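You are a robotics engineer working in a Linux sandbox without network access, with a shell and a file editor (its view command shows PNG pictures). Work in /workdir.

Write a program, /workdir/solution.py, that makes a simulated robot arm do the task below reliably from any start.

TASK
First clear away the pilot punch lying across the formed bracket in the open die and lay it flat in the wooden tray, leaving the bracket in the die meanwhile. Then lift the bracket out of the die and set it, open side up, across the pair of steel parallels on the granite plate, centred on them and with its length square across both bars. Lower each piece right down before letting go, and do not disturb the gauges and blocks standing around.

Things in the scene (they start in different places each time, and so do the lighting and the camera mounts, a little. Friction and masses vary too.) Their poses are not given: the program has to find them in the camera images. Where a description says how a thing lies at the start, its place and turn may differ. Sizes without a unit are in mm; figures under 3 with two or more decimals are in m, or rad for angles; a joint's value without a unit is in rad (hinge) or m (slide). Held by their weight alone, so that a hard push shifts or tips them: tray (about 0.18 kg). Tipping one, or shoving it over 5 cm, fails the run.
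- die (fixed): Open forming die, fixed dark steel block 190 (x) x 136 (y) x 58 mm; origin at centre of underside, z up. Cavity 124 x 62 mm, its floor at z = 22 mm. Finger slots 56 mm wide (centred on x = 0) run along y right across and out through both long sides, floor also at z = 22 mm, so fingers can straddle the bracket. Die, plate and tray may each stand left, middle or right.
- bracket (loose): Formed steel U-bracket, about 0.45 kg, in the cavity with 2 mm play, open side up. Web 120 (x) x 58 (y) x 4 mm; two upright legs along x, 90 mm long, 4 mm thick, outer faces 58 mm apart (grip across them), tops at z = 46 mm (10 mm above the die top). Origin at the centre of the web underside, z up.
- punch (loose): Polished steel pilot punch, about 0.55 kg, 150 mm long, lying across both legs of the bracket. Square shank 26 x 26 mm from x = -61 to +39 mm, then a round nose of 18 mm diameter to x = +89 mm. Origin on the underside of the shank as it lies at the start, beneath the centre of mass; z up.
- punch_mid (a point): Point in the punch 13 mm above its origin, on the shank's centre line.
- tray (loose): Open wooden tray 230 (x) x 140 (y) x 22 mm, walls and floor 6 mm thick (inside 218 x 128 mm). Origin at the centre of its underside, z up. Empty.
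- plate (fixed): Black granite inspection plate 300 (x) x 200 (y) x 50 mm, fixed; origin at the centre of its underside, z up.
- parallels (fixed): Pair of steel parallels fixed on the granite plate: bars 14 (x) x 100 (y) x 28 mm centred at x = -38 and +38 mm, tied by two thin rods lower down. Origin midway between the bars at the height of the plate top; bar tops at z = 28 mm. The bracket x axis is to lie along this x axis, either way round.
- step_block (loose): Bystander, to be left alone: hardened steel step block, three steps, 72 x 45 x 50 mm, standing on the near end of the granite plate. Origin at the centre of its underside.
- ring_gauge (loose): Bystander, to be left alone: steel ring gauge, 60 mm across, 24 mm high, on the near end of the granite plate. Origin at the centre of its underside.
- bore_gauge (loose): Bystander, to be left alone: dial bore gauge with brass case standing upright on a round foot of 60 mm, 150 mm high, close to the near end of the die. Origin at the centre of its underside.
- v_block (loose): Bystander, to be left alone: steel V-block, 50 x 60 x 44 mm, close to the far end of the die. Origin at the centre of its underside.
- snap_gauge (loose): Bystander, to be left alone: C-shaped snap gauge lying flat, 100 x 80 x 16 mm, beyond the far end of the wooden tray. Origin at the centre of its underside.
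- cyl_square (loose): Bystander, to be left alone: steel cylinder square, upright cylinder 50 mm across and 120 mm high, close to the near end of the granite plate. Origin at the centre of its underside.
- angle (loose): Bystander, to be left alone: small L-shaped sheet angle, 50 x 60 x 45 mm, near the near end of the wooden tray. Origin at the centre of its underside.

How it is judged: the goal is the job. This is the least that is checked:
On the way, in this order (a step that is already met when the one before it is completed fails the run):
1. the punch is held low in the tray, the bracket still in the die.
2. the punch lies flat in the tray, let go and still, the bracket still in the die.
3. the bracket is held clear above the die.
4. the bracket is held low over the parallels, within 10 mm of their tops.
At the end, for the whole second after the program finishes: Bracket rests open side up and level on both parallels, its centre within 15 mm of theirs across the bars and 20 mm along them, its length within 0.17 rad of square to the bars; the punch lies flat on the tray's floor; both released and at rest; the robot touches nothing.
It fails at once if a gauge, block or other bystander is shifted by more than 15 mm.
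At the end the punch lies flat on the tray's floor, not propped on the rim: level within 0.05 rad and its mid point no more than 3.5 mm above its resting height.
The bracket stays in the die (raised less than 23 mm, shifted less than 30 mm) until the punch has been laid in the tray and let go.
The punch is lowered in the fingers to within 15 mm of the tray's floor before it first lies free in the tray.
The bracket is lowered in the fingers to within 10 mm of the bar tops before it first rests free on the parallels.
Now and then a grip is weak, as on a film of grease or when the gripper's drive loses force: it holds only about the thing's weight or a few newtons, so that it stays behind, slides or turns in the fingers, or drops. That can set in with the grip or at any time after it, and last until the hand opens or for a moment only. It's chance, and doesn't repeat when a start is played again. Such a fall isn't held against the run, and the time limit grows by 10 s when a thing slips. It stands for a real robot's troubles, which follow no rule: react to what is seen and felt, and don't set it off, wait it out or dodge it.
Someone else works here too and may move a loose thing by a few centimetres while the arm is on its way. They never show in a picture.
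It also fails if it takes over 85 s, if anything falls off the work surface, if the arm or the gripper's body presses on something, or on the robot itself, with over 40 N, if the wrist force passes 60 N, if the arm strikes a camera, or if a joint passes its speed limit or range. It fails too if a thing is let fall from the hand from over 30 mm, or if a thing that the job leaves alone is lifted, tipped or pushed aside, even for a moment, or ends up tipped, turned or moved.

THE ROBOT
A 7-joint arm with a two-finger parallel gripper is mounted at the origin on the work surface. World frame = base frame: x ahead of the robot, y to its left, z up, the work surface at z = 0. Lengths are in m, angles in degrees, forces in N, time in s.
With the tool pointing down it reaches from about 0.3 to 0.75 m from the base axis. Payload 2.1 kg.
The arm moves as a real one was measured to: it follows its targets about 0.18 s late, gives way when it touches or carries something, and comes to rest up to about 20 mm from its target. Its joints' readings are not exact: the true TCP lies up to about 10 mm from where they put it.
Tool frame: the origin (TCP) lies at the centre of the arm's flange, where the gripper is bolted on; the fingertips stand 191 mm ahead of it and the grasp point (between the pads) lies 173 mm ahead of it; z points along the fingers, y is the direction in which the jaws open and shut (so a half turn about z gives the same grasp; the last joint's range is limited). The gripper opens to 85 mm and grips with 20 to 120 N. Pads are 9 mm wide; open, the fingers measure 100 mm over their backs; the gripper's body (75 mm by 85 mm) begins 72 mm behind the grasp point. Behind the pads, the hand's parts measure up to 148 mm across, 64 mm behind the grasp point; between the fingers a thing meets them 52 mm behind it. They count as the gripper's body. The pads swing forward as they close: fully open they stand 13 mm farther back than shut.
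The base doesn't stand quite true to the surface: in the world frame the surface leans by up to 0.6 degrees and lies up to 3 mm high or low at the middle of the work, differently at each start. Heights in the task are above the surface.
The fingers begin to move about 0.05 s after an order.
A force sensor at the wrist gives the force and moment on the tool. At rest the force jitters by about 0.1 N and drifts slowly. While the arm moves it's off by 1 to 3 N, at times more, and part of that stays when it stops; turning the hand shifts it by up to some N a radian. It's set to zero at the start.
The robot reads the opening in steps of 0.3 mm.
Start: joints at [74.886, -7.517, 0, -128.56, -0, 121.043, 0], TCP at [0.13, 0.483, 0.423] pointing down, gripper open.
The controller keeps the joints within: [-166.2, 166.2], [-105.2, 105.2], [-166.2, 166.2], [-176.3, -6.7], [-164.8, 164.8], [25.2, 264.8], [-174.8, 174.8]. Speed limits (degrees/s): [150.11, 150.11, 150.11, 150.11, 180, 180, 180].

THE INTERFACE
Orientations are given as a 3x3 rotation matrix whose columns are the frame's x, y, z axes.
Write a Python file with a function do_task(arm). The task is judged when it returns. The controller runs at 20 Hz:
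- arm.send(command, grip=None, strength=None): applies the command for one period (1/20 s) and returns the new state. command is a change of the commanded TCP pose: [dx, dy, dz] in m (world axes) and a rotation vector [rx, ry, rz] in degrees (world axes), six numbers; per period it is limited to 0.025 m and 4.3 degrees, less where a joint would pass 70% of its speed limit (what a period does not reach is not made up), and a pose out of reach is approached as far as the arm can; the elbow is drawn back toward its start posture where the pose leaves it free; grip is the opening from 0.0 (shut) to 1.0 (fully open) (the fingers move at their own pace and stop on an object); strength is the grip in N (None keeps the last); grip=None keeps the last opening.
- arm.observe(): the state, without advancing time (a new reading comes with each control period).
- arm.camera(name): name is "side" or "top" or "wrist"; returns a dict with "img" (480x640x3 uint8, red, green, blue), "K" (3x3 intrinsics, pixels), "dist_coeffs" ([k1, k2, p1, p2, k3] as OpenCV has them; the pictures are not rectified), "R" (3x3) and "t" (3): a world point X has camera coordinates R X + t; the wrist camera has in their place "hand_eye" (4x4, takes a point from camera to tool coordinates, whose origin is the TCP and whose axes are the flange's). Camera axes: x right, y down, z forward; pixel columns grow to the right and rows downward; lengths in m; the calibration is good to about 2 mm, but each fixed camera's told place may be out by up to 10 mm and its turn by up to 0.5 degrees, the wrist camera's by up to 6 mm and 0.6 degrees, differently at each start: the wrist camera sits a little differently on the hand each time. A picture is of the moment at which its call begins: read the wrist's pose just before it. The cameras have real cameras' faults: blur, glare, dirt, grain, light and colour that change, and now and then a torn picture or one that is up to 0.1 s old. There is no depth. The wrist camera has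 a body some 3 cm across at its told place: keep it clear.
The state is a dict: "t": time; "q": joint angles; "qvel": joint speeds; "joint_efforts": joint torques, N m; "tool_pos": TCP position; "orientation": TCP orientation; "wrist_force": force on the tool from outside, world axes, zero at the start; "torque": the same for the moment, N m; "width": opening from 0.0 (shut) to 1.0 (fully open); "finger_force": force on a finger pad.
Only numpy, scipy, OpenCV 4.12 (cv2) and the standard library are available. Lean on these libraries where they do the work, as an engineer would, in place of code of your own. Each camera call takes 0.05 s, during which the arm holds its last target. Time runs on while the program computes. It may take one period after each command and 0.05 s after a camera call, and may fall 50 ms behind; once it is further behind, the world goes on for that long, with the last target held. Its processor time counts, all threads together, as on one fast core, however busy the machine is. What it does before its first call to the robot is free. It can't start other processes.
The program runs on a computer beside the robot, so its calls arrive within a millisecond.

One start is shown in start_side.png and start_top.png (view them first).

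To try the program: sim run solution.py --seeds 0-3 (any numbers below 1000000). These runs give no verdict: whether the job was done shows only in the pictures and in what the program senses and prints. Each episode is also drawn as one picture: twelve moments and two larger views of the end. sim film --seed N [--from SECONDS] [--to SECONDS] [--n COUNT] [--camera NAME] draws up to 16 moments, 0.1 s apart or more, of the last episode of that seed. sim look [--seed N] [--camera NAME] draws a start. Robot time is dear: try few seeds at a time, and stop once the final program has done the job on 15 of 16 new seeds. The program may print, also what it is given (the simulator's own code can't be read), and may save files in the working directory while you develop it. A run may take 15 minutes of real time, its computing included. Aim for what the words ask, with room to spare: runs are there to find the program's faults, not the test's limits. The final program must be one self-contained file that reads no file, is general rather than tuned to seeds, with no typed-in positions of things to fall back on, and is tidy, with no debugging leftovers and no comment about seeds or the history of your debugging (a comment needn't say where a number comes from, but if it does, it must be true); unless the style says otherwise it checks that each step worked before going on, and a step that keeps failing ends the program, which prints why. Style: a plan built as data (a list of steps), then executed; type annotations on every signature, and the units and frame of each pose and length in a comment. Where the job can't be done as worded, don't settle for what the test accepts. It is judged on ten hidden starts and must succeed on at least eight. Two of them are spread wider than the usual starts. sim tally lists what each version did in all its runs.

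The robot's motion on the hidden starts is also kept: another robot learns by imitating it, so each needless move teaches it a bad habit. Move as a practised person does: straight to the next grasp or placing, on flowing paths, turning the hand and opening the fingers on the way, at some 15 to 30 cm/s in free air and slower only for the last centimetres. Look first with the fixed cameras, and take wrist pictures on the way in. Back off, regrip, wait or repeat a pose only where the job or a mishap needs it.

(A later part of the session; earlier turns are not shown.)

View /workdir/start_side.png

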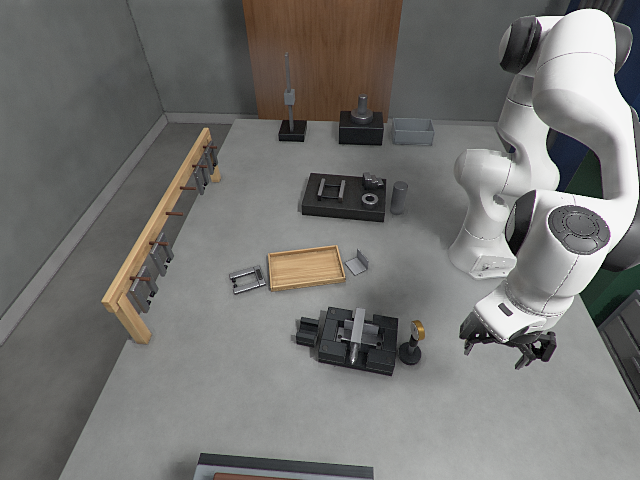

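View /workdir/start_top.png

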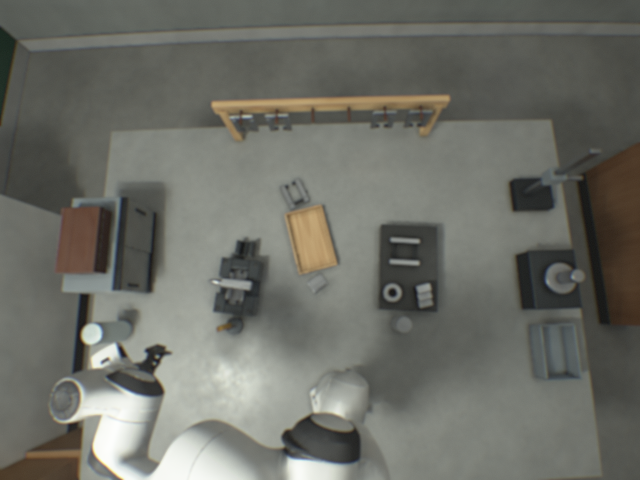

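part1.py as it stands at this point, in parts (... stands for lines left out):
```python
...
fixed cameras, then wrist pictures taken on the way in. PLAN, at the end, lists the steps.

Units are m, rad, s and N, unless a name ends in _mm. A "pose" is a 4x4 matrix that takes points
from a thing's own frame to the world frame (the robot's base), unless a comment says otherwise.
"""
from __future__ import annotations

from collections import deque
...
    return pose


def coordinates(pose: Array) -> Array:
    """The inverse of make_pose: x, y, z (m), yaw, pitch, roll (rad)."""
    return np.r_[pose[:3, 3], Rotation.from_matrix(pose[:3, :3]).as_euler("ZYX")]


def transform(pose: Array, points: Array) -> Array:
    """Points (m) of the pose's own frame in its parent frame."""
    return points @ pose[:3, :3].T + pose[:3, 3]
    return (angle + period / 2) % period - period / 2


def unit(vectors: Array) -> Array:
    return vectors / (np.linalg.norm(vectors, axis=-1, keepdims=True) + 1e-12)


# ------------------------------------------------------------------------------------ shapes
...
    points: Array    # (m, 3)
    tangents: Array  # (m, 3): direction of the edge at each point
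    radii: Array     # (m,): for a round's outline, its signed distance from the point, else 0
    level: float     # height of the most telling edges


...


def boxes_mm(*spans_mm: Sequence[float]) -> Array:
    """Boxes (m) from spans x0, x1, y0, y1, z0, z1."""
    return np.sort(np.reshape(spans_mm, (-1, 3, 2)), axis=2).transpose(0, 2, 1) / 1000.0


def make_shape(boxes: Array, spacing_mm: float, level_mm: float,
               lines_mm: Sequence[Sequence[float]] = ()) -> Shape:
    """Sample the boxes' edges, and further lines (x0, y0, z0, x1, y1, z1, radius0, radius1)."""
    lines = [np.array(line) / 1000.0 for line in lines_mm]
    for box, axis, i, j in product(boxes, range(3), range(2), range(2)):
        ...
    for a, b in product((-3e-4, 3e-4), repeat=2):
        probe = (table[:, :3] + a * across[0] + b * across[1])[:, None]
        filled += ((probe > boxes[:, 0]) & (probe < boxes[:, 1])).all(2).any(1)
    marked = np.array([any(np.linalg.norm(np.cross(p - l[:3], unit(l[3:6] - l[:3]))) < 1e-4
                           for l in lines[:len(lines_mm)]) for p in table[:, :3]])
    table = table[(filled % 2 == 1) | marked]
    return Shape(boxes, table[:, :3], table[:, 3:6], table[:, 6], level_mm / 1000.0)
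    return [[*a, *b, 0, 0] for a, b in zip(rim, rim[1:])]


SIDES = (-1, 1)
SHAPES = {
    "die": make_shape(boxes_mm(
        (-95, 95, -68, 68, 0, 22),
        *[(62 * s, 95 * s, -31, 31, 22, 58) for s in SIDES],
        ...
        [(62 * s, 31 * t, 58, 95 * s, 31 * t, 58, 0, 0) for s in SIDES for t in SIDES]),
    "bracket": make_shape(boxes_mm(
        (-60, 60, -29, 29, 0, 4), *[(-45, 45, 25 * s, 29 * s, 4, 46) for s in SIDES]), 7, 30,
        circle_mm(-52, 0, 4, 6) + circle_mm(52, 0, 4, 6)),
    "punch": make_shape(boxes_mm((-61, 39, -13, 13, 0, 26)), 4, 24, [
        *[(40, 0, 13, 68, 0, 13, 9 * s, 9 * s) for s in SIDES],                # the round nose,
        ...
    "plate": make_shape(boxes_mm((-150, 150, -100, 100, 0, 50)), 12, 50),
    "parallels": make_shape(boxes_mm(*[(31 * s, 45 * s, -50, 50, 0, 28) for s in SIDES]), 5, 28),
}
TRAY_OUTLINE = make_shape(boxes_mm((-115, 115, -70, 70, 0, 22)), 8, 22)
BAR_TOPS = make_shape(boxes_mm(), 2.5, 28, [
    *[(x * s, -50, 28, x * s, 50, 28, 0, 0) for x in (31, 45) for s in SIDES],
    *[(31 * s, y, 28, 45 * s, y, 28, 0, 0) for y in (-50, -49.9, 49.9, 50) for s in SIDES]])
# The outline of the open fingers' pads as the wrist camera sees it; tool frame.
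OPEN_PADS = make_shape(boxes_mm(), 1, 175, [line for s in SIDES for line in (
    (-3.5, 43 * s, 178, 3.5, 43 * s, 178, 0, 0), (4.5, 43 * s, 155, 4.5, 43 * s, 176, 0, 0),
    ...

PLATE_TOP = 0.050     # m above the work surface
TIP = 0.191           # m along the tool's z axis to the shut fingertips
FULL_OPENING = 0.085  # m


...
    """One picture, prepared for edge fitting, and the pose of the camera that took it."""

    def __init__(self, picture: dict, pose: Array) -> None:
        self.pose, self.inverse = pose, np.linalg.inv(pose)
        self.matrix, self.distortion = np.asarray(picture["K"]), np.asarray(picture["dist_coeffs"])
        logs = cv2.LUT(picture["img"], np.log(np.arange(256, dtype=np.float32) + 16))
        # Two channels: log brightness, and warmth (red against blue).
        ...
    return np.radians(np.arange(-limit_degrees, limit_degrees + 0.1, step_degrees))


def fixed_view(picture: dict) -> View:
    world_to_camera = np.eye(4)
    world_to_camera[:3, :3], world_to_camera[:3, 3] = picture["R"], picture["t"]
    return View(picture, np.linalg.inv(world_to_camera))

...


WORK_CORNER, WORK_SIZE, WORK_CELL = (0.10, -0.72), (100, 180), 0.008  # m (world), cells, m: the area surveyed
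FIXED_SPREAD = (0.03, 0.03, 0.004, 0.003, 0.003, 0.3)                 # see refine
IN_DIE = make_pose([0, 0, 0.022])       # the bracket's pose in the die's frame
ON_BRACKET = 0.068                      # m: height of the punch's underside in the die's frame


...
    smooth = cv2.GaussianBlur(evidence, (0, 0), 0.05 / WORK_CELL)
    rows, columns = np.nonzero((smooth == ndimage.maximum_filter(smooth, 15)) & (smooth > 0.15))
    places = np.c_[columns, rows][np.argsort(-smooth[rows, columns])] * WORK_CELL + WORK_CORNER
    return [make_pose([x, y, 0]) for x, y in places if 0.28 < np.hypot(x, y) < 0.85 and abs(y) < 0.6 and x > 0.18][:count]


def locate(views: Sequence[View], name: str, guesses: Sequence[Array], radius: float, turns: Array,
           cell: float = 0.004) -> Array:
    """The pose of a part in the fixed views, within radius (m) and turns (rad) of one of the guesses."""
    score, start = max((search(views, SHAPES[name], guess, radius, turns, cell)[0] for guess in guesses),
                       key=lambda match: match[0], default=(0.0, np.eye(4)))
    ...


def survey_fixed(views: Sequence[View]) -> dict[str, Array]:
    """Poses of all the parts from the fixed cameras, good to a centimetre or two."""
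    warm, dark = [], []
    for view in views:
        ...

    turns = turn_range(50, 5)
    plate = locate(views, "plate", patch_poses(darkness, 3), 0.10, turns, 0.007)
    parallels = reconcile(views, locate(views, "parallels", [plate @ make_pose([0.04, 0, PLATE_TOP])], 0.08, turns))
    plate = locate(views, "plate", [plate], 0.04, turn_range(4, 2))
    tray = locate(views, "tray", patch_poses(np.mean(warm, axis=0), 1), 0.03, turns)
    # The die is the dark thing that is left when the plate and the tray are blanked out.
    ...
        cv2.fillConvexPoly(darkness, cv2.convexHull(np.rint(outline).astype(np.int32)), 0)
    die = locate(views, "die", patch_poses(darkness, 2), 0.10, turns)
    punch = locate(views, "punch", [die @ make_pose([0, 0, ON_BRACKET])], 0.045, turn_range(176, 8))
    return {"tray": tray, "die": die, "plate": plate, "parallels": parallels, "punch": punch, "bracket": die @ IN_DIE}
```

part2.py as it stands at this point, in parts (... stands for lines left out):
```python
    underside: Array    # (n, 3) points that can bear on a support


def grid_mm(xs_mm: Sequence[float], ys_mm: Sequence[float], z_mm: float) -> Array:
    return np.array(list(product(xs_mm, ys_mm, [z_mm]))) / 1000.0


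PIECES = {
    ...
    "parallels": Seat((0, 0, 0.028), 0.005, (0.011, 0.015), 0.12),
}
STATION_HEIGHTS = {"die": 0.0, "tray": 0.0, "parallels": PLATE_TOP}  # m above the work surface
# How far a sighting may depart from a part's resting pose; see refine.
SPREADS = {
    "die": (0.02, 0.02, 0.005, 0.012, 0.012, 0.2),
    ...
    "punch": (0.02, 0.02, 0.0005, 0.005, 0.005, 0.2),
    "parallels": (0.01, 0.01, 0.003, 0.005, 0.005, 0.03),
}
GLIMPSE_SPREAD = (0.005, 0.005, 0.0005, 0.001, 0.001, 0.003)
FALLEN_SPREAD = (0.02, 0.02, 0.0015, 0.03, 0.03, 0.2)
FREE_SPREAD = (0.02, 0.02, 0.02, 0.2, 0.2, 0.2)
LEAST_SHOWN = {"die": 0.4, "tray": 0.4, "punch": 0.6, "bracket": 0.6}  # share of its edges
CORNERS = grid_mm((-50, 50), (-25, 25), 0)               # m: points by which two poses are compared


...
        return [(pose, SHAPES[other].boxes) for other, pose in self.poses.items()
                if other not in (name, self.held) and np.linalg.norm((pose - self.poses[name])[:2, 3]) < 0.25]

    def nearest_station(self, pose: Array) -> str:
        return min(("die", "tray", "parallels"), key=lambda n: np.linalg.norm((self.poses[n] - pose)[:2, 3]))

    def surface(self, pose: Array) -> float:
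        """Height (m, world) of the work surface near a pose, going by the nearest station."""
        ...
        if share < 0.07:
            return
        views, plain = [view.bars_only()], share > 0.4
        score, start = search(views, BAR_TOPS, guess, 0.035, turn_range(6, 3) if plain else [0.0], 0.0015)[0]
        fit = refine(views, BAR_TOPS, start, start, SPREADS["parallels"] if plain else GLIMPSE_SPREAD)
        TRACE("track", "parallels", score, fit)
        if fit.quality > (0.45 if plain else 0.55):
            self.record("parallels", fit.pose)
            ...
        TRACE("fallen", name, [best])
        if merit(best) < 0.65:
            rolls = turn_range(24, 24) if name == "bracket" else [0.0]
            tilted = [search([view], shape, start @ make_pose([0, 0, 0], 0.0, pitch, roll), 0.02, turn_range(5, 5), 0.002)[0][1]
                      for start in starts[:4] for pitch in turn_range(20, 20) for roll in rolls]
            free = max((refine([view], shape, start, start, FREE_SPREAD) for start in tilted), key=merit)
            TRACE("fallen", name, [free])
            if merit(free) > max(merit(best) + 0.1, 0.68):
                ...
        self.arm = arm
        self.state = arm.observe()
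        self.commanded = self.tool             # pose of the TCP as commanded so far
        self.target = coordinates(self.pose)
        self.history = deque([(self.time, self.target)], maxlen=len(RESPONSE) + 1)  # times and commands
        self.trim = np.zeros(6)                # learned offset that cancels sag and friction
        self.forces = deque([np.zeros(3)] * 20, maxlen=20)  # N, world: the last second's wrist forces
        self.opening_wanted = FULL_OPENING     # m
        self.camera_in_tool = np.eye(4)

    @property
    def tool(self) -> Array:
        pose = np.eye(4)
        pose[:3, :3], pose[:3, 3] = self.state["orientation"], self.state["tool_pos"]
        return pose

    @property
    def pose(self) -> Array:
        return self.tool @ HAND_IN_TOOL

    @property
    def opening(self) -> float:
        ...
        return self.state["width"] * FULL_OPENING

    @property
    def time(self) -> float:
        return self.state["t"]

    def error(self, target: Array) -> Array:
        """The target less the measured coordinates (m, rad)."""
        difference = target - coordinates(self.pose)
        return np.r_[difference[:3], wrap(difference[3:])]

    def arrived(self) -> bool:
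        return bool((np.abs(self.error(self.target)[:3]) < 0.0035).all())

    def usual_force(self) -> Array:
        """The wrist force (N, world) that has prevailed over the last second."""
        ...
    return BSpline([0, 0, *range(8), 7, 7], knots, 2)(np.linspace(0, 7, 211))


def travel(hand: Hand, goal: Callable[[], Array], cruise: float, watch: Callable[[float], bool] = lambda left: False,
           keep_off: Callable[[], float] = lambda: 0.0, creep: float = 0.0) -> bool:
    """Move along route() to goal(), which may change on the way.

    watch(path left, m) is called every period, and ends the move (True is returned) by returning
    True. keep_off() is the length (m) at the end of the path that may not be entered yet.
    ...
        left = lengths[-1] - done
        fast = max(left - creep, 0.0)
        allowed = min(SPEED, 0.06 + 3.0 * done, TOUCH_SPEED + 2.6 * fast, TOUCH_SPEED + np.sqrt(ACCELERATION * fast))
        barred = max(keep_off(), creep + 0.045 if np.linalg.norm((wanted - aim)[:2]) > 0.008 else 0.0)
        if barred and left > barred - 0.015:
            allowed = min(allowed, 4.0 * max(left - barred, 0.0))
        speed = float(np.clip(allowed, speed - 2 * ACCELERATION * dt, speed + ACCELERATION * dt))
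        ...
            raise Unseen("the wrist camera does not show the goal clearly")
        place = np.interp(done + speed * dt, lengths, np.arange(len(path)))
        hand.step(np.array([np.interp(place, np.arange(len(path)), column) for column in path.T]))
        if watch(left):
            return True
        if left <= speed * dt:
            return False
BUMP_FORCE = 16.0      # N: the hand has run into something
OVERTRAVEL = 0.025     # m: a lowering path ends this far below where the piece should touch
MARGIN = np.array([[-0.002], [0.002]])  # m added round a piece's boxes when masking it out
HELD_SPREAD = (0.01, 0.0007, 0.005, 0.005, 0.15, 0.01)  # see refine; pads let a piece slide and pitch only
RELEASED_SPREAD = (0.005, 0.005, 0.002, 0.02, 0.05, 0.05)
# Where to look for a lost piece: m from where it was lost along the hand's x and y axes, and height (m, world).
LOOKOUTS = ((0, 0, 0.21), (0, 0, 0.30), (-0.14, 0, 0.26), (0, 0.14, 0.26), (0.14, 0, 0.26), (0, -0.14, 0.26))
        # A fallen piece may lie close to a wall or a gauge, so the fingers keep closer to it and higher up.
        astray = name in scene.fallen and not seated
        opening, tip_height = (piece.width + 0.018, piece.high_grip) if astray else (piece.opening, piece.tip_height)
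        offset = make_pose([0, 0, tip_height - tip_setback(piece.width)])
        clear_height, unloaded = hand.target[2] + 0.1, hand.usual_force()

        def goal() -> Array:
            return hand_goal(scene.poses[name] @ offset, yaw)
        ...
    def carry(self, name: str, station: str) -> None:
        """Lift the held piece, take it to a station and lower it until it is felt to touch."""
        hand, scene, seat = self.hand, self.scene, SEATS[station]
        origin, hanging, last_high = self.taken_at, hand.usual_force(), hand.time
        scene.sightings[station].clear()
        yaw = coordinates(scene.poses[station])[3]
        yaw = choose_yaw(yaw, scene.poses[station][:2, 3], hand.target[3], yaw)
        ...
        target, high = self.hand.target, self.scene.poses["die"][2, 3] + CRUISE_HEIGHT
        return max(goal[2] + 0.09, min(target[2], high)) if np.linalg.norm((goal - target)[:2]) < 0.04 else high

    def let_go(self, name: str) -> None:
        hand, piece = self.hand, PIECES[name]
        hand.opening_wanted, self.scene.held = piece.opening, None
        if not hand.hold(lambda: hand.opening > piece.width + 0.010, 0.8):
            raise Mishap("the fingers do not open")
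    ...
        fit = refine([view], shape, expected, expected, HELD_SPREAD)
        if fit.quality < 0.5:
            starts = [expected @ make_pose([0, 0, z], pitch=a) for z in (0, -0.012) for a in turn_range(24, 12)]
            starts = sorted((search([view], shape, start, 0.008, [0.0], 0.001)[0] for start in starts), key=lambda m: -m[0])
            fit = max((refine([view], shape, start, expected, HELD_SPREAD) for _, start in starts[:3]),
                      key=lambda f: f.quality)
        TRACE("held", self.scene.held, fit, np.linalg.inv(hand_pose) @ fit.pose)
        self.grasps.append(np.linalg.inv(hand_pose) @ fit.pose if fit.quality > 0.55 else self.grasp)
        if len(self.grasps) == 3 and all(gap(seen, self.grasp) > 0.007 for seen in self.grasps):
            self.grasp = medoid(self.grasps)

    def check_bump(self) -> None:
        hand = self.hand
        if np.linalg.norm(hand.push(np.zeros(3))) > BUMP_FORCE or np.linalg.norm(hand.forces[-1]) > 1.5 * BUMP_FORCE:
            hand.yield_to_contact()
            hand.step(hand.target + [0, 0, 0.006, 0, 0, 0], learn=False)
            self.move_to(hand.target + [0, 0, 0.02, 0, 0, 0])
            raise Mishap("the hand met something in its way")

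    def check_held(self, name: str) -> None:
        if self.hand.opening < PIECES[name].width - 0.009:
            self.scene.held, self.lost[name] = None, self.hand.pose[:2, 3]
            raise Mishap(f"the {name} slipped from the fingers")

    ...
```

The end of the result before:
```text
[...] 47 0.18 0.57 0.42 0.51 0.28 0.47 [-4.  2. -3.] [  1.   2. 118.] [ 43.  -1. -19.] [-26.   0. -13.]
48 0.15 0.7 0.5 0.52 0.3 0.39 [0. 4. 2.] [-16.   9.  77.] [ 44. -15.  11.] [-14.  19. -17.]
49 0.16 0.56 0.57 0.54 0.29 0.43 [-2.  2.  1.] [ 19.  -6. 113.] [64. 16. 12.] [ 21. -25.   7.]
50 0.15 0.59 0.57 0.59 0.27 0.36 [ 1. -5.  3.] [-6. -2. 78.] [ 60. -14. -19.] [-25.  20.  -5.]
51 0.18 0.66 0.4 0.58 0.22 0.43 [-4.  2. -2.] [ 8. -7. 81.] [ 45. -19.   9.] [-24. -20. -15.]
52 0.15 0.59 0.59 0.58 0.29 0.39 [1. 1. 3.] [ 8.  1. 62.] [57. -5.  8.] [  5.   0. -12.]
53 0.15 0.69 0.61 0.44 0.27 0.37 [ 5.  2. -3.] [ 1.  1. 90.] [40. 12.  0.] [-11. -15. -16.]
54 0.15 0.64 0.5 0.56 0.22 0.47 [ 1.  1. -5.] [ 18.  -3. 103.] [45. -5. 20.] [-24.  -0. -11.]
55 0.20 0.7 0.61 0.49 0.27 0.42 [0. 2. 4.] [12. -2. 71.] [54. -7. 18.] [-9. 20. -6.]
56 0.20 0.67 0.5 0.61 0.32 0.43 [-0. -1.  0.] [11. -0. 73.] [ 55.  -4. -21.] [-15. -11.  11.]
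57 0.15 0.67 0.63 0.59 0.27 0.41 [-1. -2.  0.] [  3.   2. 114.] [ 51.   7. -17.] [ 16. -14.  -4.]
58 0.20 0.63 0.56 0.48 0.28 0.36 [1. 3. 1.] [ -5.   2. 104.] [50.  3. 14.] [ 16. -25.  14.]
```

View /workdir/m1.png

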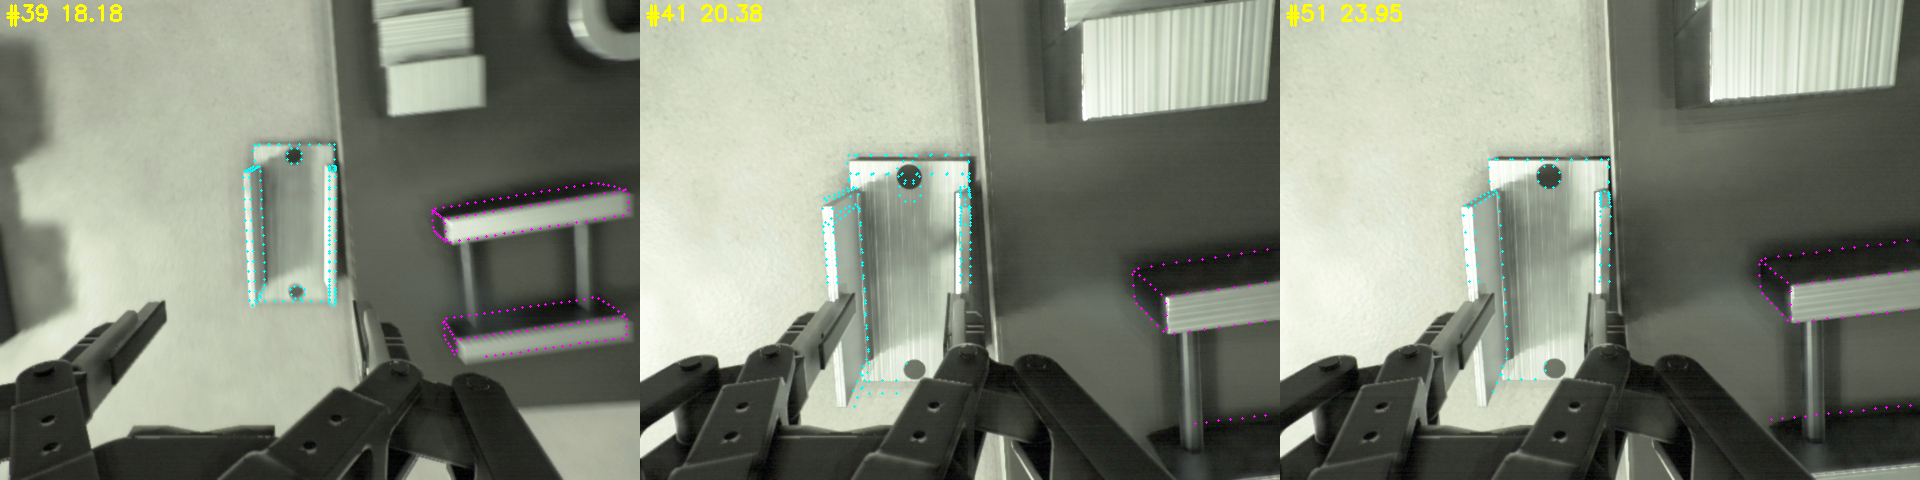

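```bash
cd /workdir && python3 - <<'E'
s=open('part1.py').read()
def R(a,b):
    global s
    assert s.count(a)==1,(s.count(a),a)
    s=s.replace(a,b)
R('''from a thing's own frame to the world frame (the robot's base), unless a comment says otherwise.
''','''from a thing's own frame to the world frame (the robot's base), unless a comment says otherwise.
"Hand coordinates" are x, y, z (m) and yaw, pitch, roll (rad) of the fingertips in the world frame.
''')
R('''def unit(vectors: Array) -> Array:
''','''def unit(vectors: Array) -> Array:
    """The vectors scaled to length one."""
''')
R('''    level: float     # height of the most telling edges''','''    level: float     # height of the edges that show best''')
R('''    """Boxes (m) from spans x0, x1, y0, y1, z0, z1."""''','''    """Boxes (m) from spans x0, x1, y0, y1, z0, z1 (mm), both in the part's frame."""''')
R('''    """Sample the boxes' edges, and further lines (x0, y0, z0, x1, y1, z1, radius0, radius1)."""''',
'''    """Sample the edges of boxes (m) and further lines x0, y0, z0, x1, y1, z1, radius0, radius1 (mm),
    all in the part's frame."""''')
R('''    marked = np.array([any(np.linalg.norm(np.cross(p - l[:3], unit(l[3:6] - l[:3]))) < 1e-4
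                           for l in lines[:len(lines_mm)]) for p in table[:, :3]])''',
'''    marked = np.array([any(np.linalg.norm(np.cross(point - line[:3], unit(line[3:6] - line[:3]))) < 1e-4
                           for line in lines[:len(lines_mm)]) for point in table[:, :3]])''')
R('''SIDES = (-1, 1)
SHAPES = {''','''SIDES = (-1, 1)
# The parts' dimensions: mm, each in its own frame.
SHAPES = {''')
R('''        circle_mm(-52, 0, 4, 6) + circle_mm(52, 0, 4, 6)),''','''        circle_mm(-52, 0, 4, 6) + circle_mm(52, 0, 4, 6)),                     # the holes in the web''')
R('''TRAY_OUTLINE = ''','''# What shows of the tray in View.wood_only, and of the parallels in View.bars_only; mm, own frames.
TRAY_OUTLINE = ''')
R("as the wrist camera sees it; tool frame.","as the wrist camera sees it; mm, tool frame.")
R("FULL_OPENING = 0.085  # m","FULL_OPENING = 0.085  # m between the pads")
R('''        self.pose, self.inverse = pose, np.linalg.inv(pose)
''','''        self.pose, self.inverse = pose, np.linalg.inv(pose)  # camera to world, world to camera
''')
R('''    pose: Array
    quality''','''    pose: Array     # of the fitted part, in the frame in which the views' poses are given
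    quality''')
R('''def fixed_view(picture: dict) -> View:
''','''def fixed_view(picture: dict) -> View:
    """A fixed camera's picture at its told pose (world frame)."""
''')
R('''FIXED_SPREAD = (0.03, 0.03, 0.004, 0.003, 0.003, 0.3)                 # see refine
IN_DIE = make_pose([0, 0, 0.022])       # the bracket's pose in the die's frame
ON_BRACKET = 0.068                      # m: height of the punch's underside in the die's frame''',
'''FIXED_SPREAD = (0.03, 0.03, 0.004, 0.003, 0.003, 0.3)                 # m and rad, own frame; see refine
IN_DIE = make_pose([0, 0, 0.022])  # m: the bracket's pose in the die's frame
ON_BRACKET = 0.068                 # m: height of the punch's underside in the die's frame''')
R('''    return [make_pose([x, y, 0]) for x, y in places if 0.28 < np.hypot(x, y) < 0.85 and abs(y) < 0.6 and x > 0.18][:count]''',
'''    reachable = [(x, y) for x, y in places if 0.28 < np.hypot(x, y) < 0.85 and abs(y) < 0.6 and x > 0.18]  # m, world
    return [make_pose([x, y, 0]) for x, y in reachable[:count]]''')
R('''    """The pose of a part in the fixed views, within radius (m) and turns (rad) of one of the guesses."""''',
'''    """A part's pose (world frame) in the fixed views, within radius (m) and turns (rad) of one of the
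    guessed poses; cell (m) is the step of the search."""''')
R('''    """Poses of all the parts from the fixed cameras, good to a centimetre or two."""''','''    """Rough poses (world frame) of all the parts from the fixed cameras."""''')
R('''    parallels = reconcile(views, locate(views, "parallels", [plate @ make_pose([0.04, 0, PLATE_TOP])], 0.08, turns))
''','''    free_end = plate @ make_pose([0.04, 0, PLATE_TOP])  # m, plate's frame: away from the gauges on its near end
    parallels = reconcile(views, locate(views, "parallels", [free_end], 0.08, turns))
''')
R('''    return {"tray": tray, "die": die, "plate": plate, "parallels": parallels, "punch": punch, "bracket": die @ IN_DIE}''',
'''    return {"tray": tray, "die": die, "plate": plate, "parallels": parallels, "punch": punch,
            "bracket": die @ IN_DIE}''')
open('part1.py','w').write(s)

s=open('part2.py').read()
R('''def grid_mm(xs_mm: Sequence[float], ys_mm: Sequence[float], z_mm: float) -> Array:
''','''def grid_mm(xs_mm: Sequence[float], ys_mm: Sequence[float], z_mm: float) -> Array:
    """A level grid of points (m) from their coordinates (mm), both in the part's frame."""
''')
R("# How far a sighting may depart from a part's resting pose; see refine.","# How far (m and rad, own frame) a sighting may depart from a part's resting pose; see refine.")
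R('''GLIMPSE_SPREAD = (0.005, 0.005, 0.0005, 0.001, 0.001, 0.003)
FALLEN_SPREAD = (0.02, 0.02, 0.0015, 0.03, 0.03, 0.2)
FREE_SPREAD = (0.02, 0.02, 0.02, 0.2, 0.2, 0.2)
LEAST_SHOWN = {"die": 0.4, "tray": 0.4, "punch": 0.6, "bracket": 0.6}  # share of its edges
CORNERS = grid_mm((-50, 50), (-25, 25), 0)               # m: points by which two poses are compared''',
'''GLIMPSE_SPREAD = (0.005, 0.005, 0.0005, 0.001, 0.001, 0.003)  # when little of it shows
FALLEN_SPREAD = (0.02, 0.02, 0.0015, 0.03, 0.03, 0.2)         # when it has fallen on a known support
FREE_SPREAD = (0.02, 0.02, 0.02, 0.2, 0.2, 0.2)               # when nothing is known of its support
LEAST_SHOWN = {"die": 0.4, "tray": 0.4, "punch": 0.6, "bracket": 0.6}  # share of its edges needed for a sighting
CORNERS = grid_mm((-50, 50), (-25, 25), 0)  # m, own frame: points by which two poses are compared''')
R('''    def nearest_station(self, pose: Array) -> str:
        return min(("die", "tray", "parallels"), key''','''    def nearest_station(self, pose: Array) -> str:
        """Which of die, tray and parallels stands nearest to a pose (world frame)."""
        return min(STATION_HEIGHTS, key''')
R('''            tilted = [search([view], shape, start @ make_pose([0, 0, 0], 0.0, pitch, roll), 0.02, turn_range(5, 5), 0.002)[0][1]
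                      for start in starts[:4] for pitch in turn_range(20, 20) for roll in rolls]
''','''            tilts = [make_pose([0, 0, 0], 0.0, pitch, roll) for pitch in turn_range(20, 20) for roll in rolls]
            tilted = [search([view], shape, start @ lean, 0.02, turn_range(5, 5), 0.002)[0][1]
                      for start in starts[:4] for lean in tilts]
''')
R('''        self.target = coordinates(self.pose)
''','''        self.target = coordinates(self.pose)   # hand coordinates (m, rad; world)
''')
R("# learned offset that cancels sag and friction","# m and rad, world: learned offset that cancels sag and friction")
R('''        self.camera_in_tool = np.eye(4)
''','''        self.camera_in_tool = np.eye(4)        # pose of the wrist camera in the tool frame
''')
R('''    def tool(self) -> Array:
''','''    def tool(self) -> Array:
        """Measured pose of the TCP (m, world frame)."""
''')
R('''    def pose(self) -> Array:
''','''    def pose(self) -> Array:
        """Measured pose of the hand's frame (m, world frame)."""
''')
R('''    def time(self) -> float:
''','''    def time(self) -> float:
        """Of the latest reading, s."""
''')
R('''    def arrived(self) -> bool:
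''','''    def arrived(self) -> bool:
        """Whether the hand is within 3.5 mm of its target along each world axis."""
''')
R('''def travel(hand: Hand, goal: Callable[[], Array], cruise: float, watch: Callable[[float], bool] = lambda left: False,
           keep_off: Callable[[], float] = lambda: 0.0, creep: float = 0.0) -> bool:
    """Move along route() to goal(), which may change on the way.
''','''def travel(hand: Hand, goal: Callable[[], Array], cruise: float, watch: Callable[[float], bool] | None = None,
           keep_off: Callable[[], float] | None = None, creep: float = 0.0) -> bool:
    """Move along route() at the height cruise (m, world) to goal(): hand coordinates (m, rad; world)
    that may change on the way.
''')
R('''        barred = max(keep_off(), creep + 0.045 if np.linalg.norm((wanted - aim)[:2]) > 0.008 else 0.0)
''','''        shifting = np.linalg.norm((wanted - aim)[:2]) > 0.008  # the goal has moved: stay up until the path follows
        barred = max(keep_off() if keep_off else 0.0, creep + 0.045 if shifting else 0.0)
''')
R("        if watch(left):\n","        if watch and watch(left):\n")
R('''HELD_SPREAD = (0.01, 0.0007, 0.005, 0.005, 0.15, 0.01)  # see refine; pads let a piece slide and pitch only
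''','''# Spreads (m and rad, own frame; see refine). Between the pads a piece can only slide and pitch.
HELD_SPREAD = (0.01, 0.0007, 0.005, 0.005, 0.15, 0.01)
''')
R('''        offset = make_pose([0, 0, tip_height - tip_setback(piece.width)])
        clear_height, unloaded = hand.target[2] + 0.1, hand.usual_force()
''','''        offset = make_pose([0, 0, tip_height - tip_setback(piece.width)])  # m: the hand's pose in the piece's frame
        clear_height = hand.target[2] + 0.1  # m, world: above it the fingers are free to open
        unloaded = hand.usual_force()        # N, world
''')
R('''        origin, hanging, last_high = self.taken_at, hand.usual_force(), hand.time
''','''        origin = self.taken_at        # hand coordinates (m, rad; world)
        hanging = hand.usual_force()  # N, world: with the piece hanging free
        last_high = hand.time         # s: when the hand was last well above the station
''')
R('''    def let_go(self, name: str) -> None:
''','''    def let_go(self, name: str) -> None:
        """Open the fingers until they are clear of the piece."""
''')
R('''    def check_bump(self) -> None:
''','''    def check_bump(self) -> None:
        """Back off and raise Mishap if the hand has run into something."""
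''')
R('''    def check_held(self, name: str) -> None:
''','''    def check_held(self, name: str) -> None:
        """Raise Mishap if the fingers have closed on nothing."""
''')
R('''            starts = sorted((search([view], shape, start, 0.008, [0.0], 0.001)[0] for start in starts), key=lambda m: -m[0])
            fit = max((refine([view], shape, start, expected, HELD_SPREAD) for _, start in starts[:3]),
''','''            matches = [search([view], shape, start, 0.008, [0.0], 0.001)[0] for start in starts]
            matches.sort(key=lambda match: -match[0])
            fit = max((refine([view], shape, start, expected, HELD_SPREAD) for _, start in matches[:3]),
''')
R('''        score, start = search(views, BAR_TOPS''','''        _, start = search(views, BAR_TOPS''')
R('TRACE("track", "parallels", score, fit)','TRACE("track", "parallels", _, fit)')
open('part2.py','w').write(s)
E
cat > build.sh <<'E'
cat part1.py part2.py | grep -v '^ *TRACE(' > solution.py
E
bash build.sh; grep -n TRACE solution.py; awk 'length>120{print FILENAME":"NR": "length}' solution.py; wc -l solution.py; python3 -m pyflakes solution.py 2>&1 | head; python3 - <<'E'
import ast,re
src=open('/workdir/solution.py').read();t=ast.parse(src)
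for n in ast.walk(t):
    if isinstance(n,ast.FunctionDef):
        if n.returns is None or any(a.annotation is None and a.arg!='self' for a in n.args.args): print('unannotated',n.name)
names=[n.name for n in ast.walk(t) if isinstance(n,(ast.FunctionDef,ast.ClassDef))]+[x.id for n in t.body if isinstance(n,ast.Assign) for tg in n.targets for x in ast.walk(tg) if isinstance(x,ast.Name)]+[a.asname or a.name for n in t.body if isinstance(n,(ast.Import,ast.ImportFrom)) for a in n.names]
print([n for n in names if len(re.findall(r'\b'+n+r'\b',src))<2])
E
grep -n -i -E 'seed|debug' solution.py; sed -n '/^class Job/,$p' solution.py
```

```text
1229 solution.py
['do_task', 'annotations']
class Job:
    """The steps that PLAN is made of. Each checks its own result and raises Mishap if it failed."""

    def __init__(self, arm: Any) -> None:
        self.arm, self.hand, self.scene = arm, Hand(arm), Scene({})
        self.grasp = np.eye(4)                 # pose of the held piece in the hand's frame
        self.grasps: deque = deque(maxlen=3)   # the same, as seen in the latest pictures
        self.taken_at = self.hand.target       # hand coordinates (m, rad; world) at the last grip
        self.lost: dict[str, Array] = {}       # pieces that got away, and about where (x, y in m, world)
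        self.next_look = 0.0                   # s

    def survey(self) -> None:
        """Find all parts with the fixed cameras, and calibrate the wrist camera on the fingers."""
        self.scene = Scene(survey_fixed([fixed_view(self.arm.camera(name)) for name in ("side", "top")]))
        for _ in range(2):
            picture = self.arm.camera("wrist")
            corrected = calibrate_wrist(picture)
            self.hand.camera_in_tool = np.asarray(picture["hand_eye"]) if corrected is None else corrected
            if corrected is not None:
                break

    def reach(self, name: str, bound_for: str) -> None:
        """Bring the open fingers down either side of a piece, correcting by wrist pictures on the way."""
        hand, scene, piece = self.hand, self.scene, PIECES[name]
        if name in self.lost:
            self.find_again(name)
        seated = name == "bracket" and scene.in_die(scene.poses[name])
        watched = ["die"] if seated else [scene.nearest_station(scene.poses[name]), name]
        for part in watched:
            scene.sightings[part].clear()
        yaw = choose_yaw(coordinates(scene.poses[name])[3], scene.poses[name][:2, 3],
                         hand.target[3], coordinates(scene.poses[bound_for])[3])
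        # A fallen piece may lie close to a wall or a gauge, so the fingers keep closer to it and higher up.
        astray = name in scene.fallen and not seated
        opening, tip_height = (piece.width + 0.018, piece.high_grip) if astray else (piece.opening, piece.tip_height)
        offset = make_pose([0, 0, tip_height - tip_setback(piece.width)])  # m: the hand's pose in the piece's frame
        clear_height = hand.target[2] + 0.1  # m, world: above it the fingers are free to open
        unloaded = hand.usual_force()        # N, world

        def goal() -> Array:
            return hand_goal(scene.poses[name] @ offset, yaw)

        def blocked() -> bool:
            return hand.push(unloaded)[2] > TIP_FORCE

        def watch(left: float) -> bool:
            nonlocal unloaded
            if hand.pose[2, 3] > clear_height or left < 0.2:
                hand.opening_wanted = opening
            if left > 0.02:
                unloaded = hand.usual_force()
                self.glance(watched)
            elif blocked():
                return True
            self.check_bump()
            return False

        try:
            travel(hand, goal, self.cruise(goal()), watch, lambda: 0.0 if scene.steady(watched[-1]) else 0.055)
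        except Mishap:
            self.lost[name] = scene.poses[name][:2, 3]
            raise
        hand.hold(lambda: blocked() or hand.arrived(), 0.4, learn=True)
        if blocked():
            # A fingertip stands on something: leave room for the pads to swing forward as they close.
            hand.yield_to_contact()
            self.move_to(hand.target + [0, 0, tip_setback(opening) - tip_setback(piece.width) + 0.002, 0, 0, 0])

    def grip(self, name: str) -> None:
        """Close the fingers, and feel that they bear firmly on the piece's two faces."""
        hand, scene, piece = self.hand, self.scene, PIECES[name]
        hand.opening_wanted = 0.0
        hand.hold(lambda: hand.opening < piece.width + 0.001, 0.6)
        firm = hand.hold(lambda: hand.state["finger_force"] > 0.7 * GRIP_FORCE, 0.25)
        if not -0.007 < hand.opening - piece.width < 0.003:
            self.lost[name] = scene.poses[name][:2, 3]
            raise Mishap(f"the fingers did not close on the {name}'s faces")
        if not firm:
            self.let_go(name)
            raise Mishap(f"the grip on the {name} is weak")
        # The pads centre and square the piece; along them it stays where it lay.
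        x, _, z, turn, pitch, _ = coordinates(np.linalg.inv(hand.pose) @ scene.poses[name])
        self.grasp = make_pose([x, 0, z], np.pi * round(turn / np.pi), pitch if abs(pitch) > 0.06 else 0.0)
        self.grasps.clear()
        scene.held = name
        # Lift from where the piece has drawn the hand.
        self.taken_at = hand.target = hand.target - hand.error(hand.target)

    def carry(self, name: str, station: str) -> None:
        """Lift the held piece, take it to a station and lower it until it is felt to touch."""
        hand, scene, seat = self.hand, self.scene, SEATS[station]
        origin = self.taken_at        # hand coordinates (m, rad; world)
        hanging = hand.usual_force()  # N, world: with the piece hanging free
        last_high = hand.time         # s: when the hand was last well above the station
        scene.sightings[station].clear()
        yaw = coordinates(scene.poses[station])[3]
        yaw = choose_yaw(yaw, scene.poses[station][:2, 3], hand.target[3], yaw)

        def goal() -> Array:
            x, y, z = transform(scene.poses[station], np.array(seat.position))
            heading = yaw + wrap(coordinates(scene.poses[station])[3] - yaw, np.pi) + coordinates(self.grasp)[3]
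            return hand_goal(make_pose([x, y, z - OVERTRAVEL], heading) @ np.linalg.inv(self.grasp), yaw)

        def touching() -> bool:
            early = hand.pose[2, 3] - goal()[2] > OVERTRAVEL + 0.006
            sharp = hand.forces[-1][2] - hanging[2] > 1.5 * FIRM_FORCE
            return sharp or hand.push(hanging)[2] > (FIRM_FORCE if early else TOUCH_FORCE)

        def keep_off() -> float:
            """Stay well up until the station is seen, and just short of it until the hand is in line."""
            if not scene.steady(station):
                return OVERTRAVEL + 0.055
            in_line = np.linalg.norm(hand.error(goal())[:2]) < seat.aim
            return 0.0 if in_line or hand.time > last_high + 1.2 else OVERTRAVEL + 0.012

        def watch(left: float) -> bool:
            nonlocal hanging, last_high
            self.check_held(name)
            rising = np.linalg.norm((hand.target - origin)[:2]) < 0.008 and left > 0.1
            if rising and hand.state["finger_force"] < 0.4 * GRIP_FORCE:
                self.put_back(name, origin)
                raise Mishap(f"the grip on the {name} slackened")
            if left > OVERTRAVEL + 0.035:
                hanging, last_high = hand.usual_force(), hand.time
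                self.glance([station])
            elif touching():
                return True
            self.check_bump()
            return False

        try:
            touched = travel(hand, goal, self.cruise(goal()), watch, keep_off, creep=OVERTRAVEL + 0.003)
        except Unseen:
            # Back off sideways, so that the load does not hide the station on the next approach.
            aside = goal() + [0, -np.copysign(0.12, goal()[1]), 0, 0, 0, 0]
            aside[2] = self.cruise(aside)
            self.move_to(aside)
            raise
        if not (touched or hand.hold(touching, 0.4)):
            raise Mishap(f"the {name} did not touch down on the {station}")
        hand.yield_to_contact()
        self.check_held(name)

    def release(self, name: str, station: str) -> None:
        """Let go, and see that the piece lies properly on its station."""
        hand, scene = self.hand, self.scene
        scene.poses[name] = hand.pose @ self.grasp
        self.let_go(name)
        view = hand.look()
        fit = refine([view], SHAPES[name], scene.poses[name], scene.poses[name], RELEASED_SPREAD)
        view.cover(fit.pose, SHAPES[name].boxes + MARGIN)
        scene.track(station, view)
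        if fit.quality < 0.45 or not scene.seated(fit.pose, station):
            self.lost[name] = scene.poses[name][:2, 3]
            self.withdraw(name)
            self.find_again(name)
            if not scene.seated(scene.poses[name], station):
                self.lost[name] = scene.poses[name][:2, 3]
                raise Mishap(f"the {name} does not lie properly on the {station}")

    def withdraw(self, name: str) -> None:
        """Lift the hand straight up until it is clear of a piece."""
        rise = self.scene.poses[name][2, 3] + 0.085 - self.hand.target[2]
        if rise > 0.02:
            self.move_to(self.hand.target + [0, 0, rise, 0, 0, 0])

    def move_to(self, goal: Array) -> None:
        """Go to hand coordinates (m, rad; world) in free air."""
        travel(self.hand, lambda: goal, goal[2])

    def cruise(self, goal: Array) -> float:
        """Height (m, world) of the hand on its way to goal; a hop on the spot need not clear the gauges."""
        target, high = self.hand.target, self.scene.poses["die"][2, 3] + CRUISE_HEIGHT
        return max(goal[2] + 0.09, min(target[2], high)) if np.linalg.norm((goal - target)[:2]) < 0.04 else high

    def let_go(self, name: str) -> None:
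        """Open the fingers until they are clear of the piece."""
        hand, piece = self.hand, PIECES[name]
        hand.opening_wanted, self.scene.held = piece.opening, None
        if not hand.hold(lambda: hand.opening > piece.width + 0.010, 0.8):
            raise Mishap("the fingers do not open")

    def glance(self, names: Sequence[str]) -> None:
        """When a picture is due, track the named parts, and whatever is in the hand."""
        hand, scene = self.hand, self.scene
        if hand.time < self.next_look or np.linalg.norm((scene.poses[names[-1]] - hand.pose)[:2, 3]) > LOOK_RANGE:
            return
        self.next_look = hand.time + LOOK_INTERVAL - PERIOD / 2
        view = hand.look()
        if scene.held:
            self.track_grasp(SHAPES[scene.held], view)
            view.cover(hand.pose @ self.grasp, SHAPES[scene.held].boxes + MARGIN)
        for name in names:
            scene.track(name, view)

    def track_grasp(self, shape: Shape, view: View) -> None:
        """Follow the held piece if it slides or turns between the pads."""
        hand_pose = self.hand.pose
        expected = hand_pose @ self.grasp
        fit = refine([view], shape, expected, expected, HELD_SPREAD)
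        if fit.quality < 0.5:
            starts = [expected @ make_pose([0, 0, z], pitch=a) for z in (0, -0.012) for a in turn_range(24, 12)]
            matches = [search([view], shape, start, 0.008, [0.0], 0.001)[0] for start in starts]
            matches.sort(key=lambda match: -match[0])
            fit = max((refine([view], shape, start, expected, HELD_SPREAD) for _, start in matches[:3]),
                      key=lambda f: f.quality)
        self.grasps.append(np.linalg.inv(hand_pose) @ fit.pose if fit.quality > 0.55 else self.grasp)
        if len(self.grasps) == 3 and all(gap(seen, self.grasp) > 0.007 for seen in self.grasps):
            self.grasp = medoid(self.grasps)

    def check_bump(self) -> None:
        """Back off and raise Mishap if the hand has run into something."""
        hand = self.hand
        if np.linalg.norm(hand.push(np.zeros(3))) > BUMP_FORCE or np.linalg.norm(hand.forces[-1]) > 1.5 * BUMP_FORCE:
            hand.yield_to_contact()
            hand.step(hand.target + [0, 0, 0.006, 0, 0, 0], learn=False)
            self.move_to(hand.target + [0, 0, 0.02, 0, 0, 0])
            raise Mishap("the hand met something in its way")

    def check_held(self, name: str) -> None:
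        """Raise Mishap if the fingers have closed on nothing."""
        if self.hand.opening < PIECES[name].width - 0.009:
            self.scene.held, self.lost[name] = None, self.hand.pose[:2, 3]
            raise Mishap(f"the {name} slipped from the fingers")

    def put_back(self, name: str, origin: Array) -> None:
        """Lower a slipping piece to origin (hand coordinates where it was taken) and let go."""
        hand = self.hand
        lifted = hand.target[2] - origin[2] > 0.03

        def watch(left: float) -> bool:
            self.check_held(name)
            self.check_bump()
            return False

        travel(hand, lambda: origin, origin[2], watch)
        hand.hold(hand.arrived, 0.3, learn=True)
        self.let_go(name)
        if lifted:
            self.lost[name] = origin[:2]

    def find_again(self, name: str) -> None:
        """Look for a piece that has got away: from where the hand is, then from each lookout in turn."""
        hand, scene = self.hand, self.scene
        hand.opening_wanted = FULL_OPENING
        for lookout in (None, *LOOKOUTS):
            near, height = self.lost[name], 0.2
            if lookout:
                yaw, height = hand.target[3], lookout[2]
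                heading = make_pose([0, 0, 0], yaw)[:2, :2]
                near = near + heading @ lookout[:2]
                # The camera sees best behind the fingers, so stand a little beyond the spot.
                stand = near + heading @ [0.2 * height, 0]
                stand = unit(stand) * np.clip(np.linalg.norm(stand), INNER_REACH, OUTER_REACH)
                self.move_to(np.r_[stand, height, yaw, 0, 0])
            hand.hold(lambda: hand.opening > FULL_OPENING - 0.01 and np.abs(hand.state["qvel"]).max() < 3.0, 1.0)
            view = hand.look()
            scene.track(scene.nearest_station(make_pose([*near, 0])), view)
            if scene.find_fallen(name, view, near, 0.6 * height):
                del self.lost[name]
                return
        raise Hopeless(f"the {name} is not to be seen lying the right way up")


# -------------------------------------------------------------------------------------- plan

@dataclass(frozen=True)
class Step:
    action: Callable[..., None]      # a method of Job
    arguments: tuple[str, ...] = ()


PLAN = [
    Step(Job.survey),
    Step(Job.reach, ("punch", "tray")),
    Step(Job.grip, ("punch",)),
    Step(Job.carry, ("punch", "tray")),
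    Step(Job.release, ("punch", "tray")),
    Step(Job.reach, ("bracket", "parallels")),
    Step(Job.grip, ("bracket",)),
    Step(Job.carry, ("bracket", "parallels")),
    Step(Job.release, ("bracket", "parallels")),
    Step(Job.withdraw, ("bracket",)),
]
MAX_FAILURES = 4  # of any one step


def resume_at(job: Job, failed: int) -> int:
    """The index in PLAN at which to go on after the step at index failed went wrong."""
    action = PLAN[failed].action
    if job.lost:
        action = Job.reach
    elif action is Job.carry and job.scene.held is None:
        action = Job.grip
    return max(index for index in range(failed + 1) if PLAN[index].action is action)


def do_task(arm: Any) -> None:
    """Work through PLAN; a step that keeps failing ends the job."""
    job, failures, index = Job(arm), [0] * len(PLAN), 0
    while index < len(PLAN):
        step = PLAN[index]
        try:
            step.action(job, *step.arguments)
            index += 1
        except Mishap as mishap:
            failures[index] += 1
            print(f"At {job.hand.time:.1f} s, {step.action.__name__}: {mishap}.")
            if failures[index] == MAX_FAILURES or isinstance(mishap, Hopeless):
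                print(f"Stopped: {step.action.__name__} keeps failing, because {mishap}.")
                return
            index = resume_at(job, index)
    print(f"Done in {job.hand.time:.1f} s.")
```

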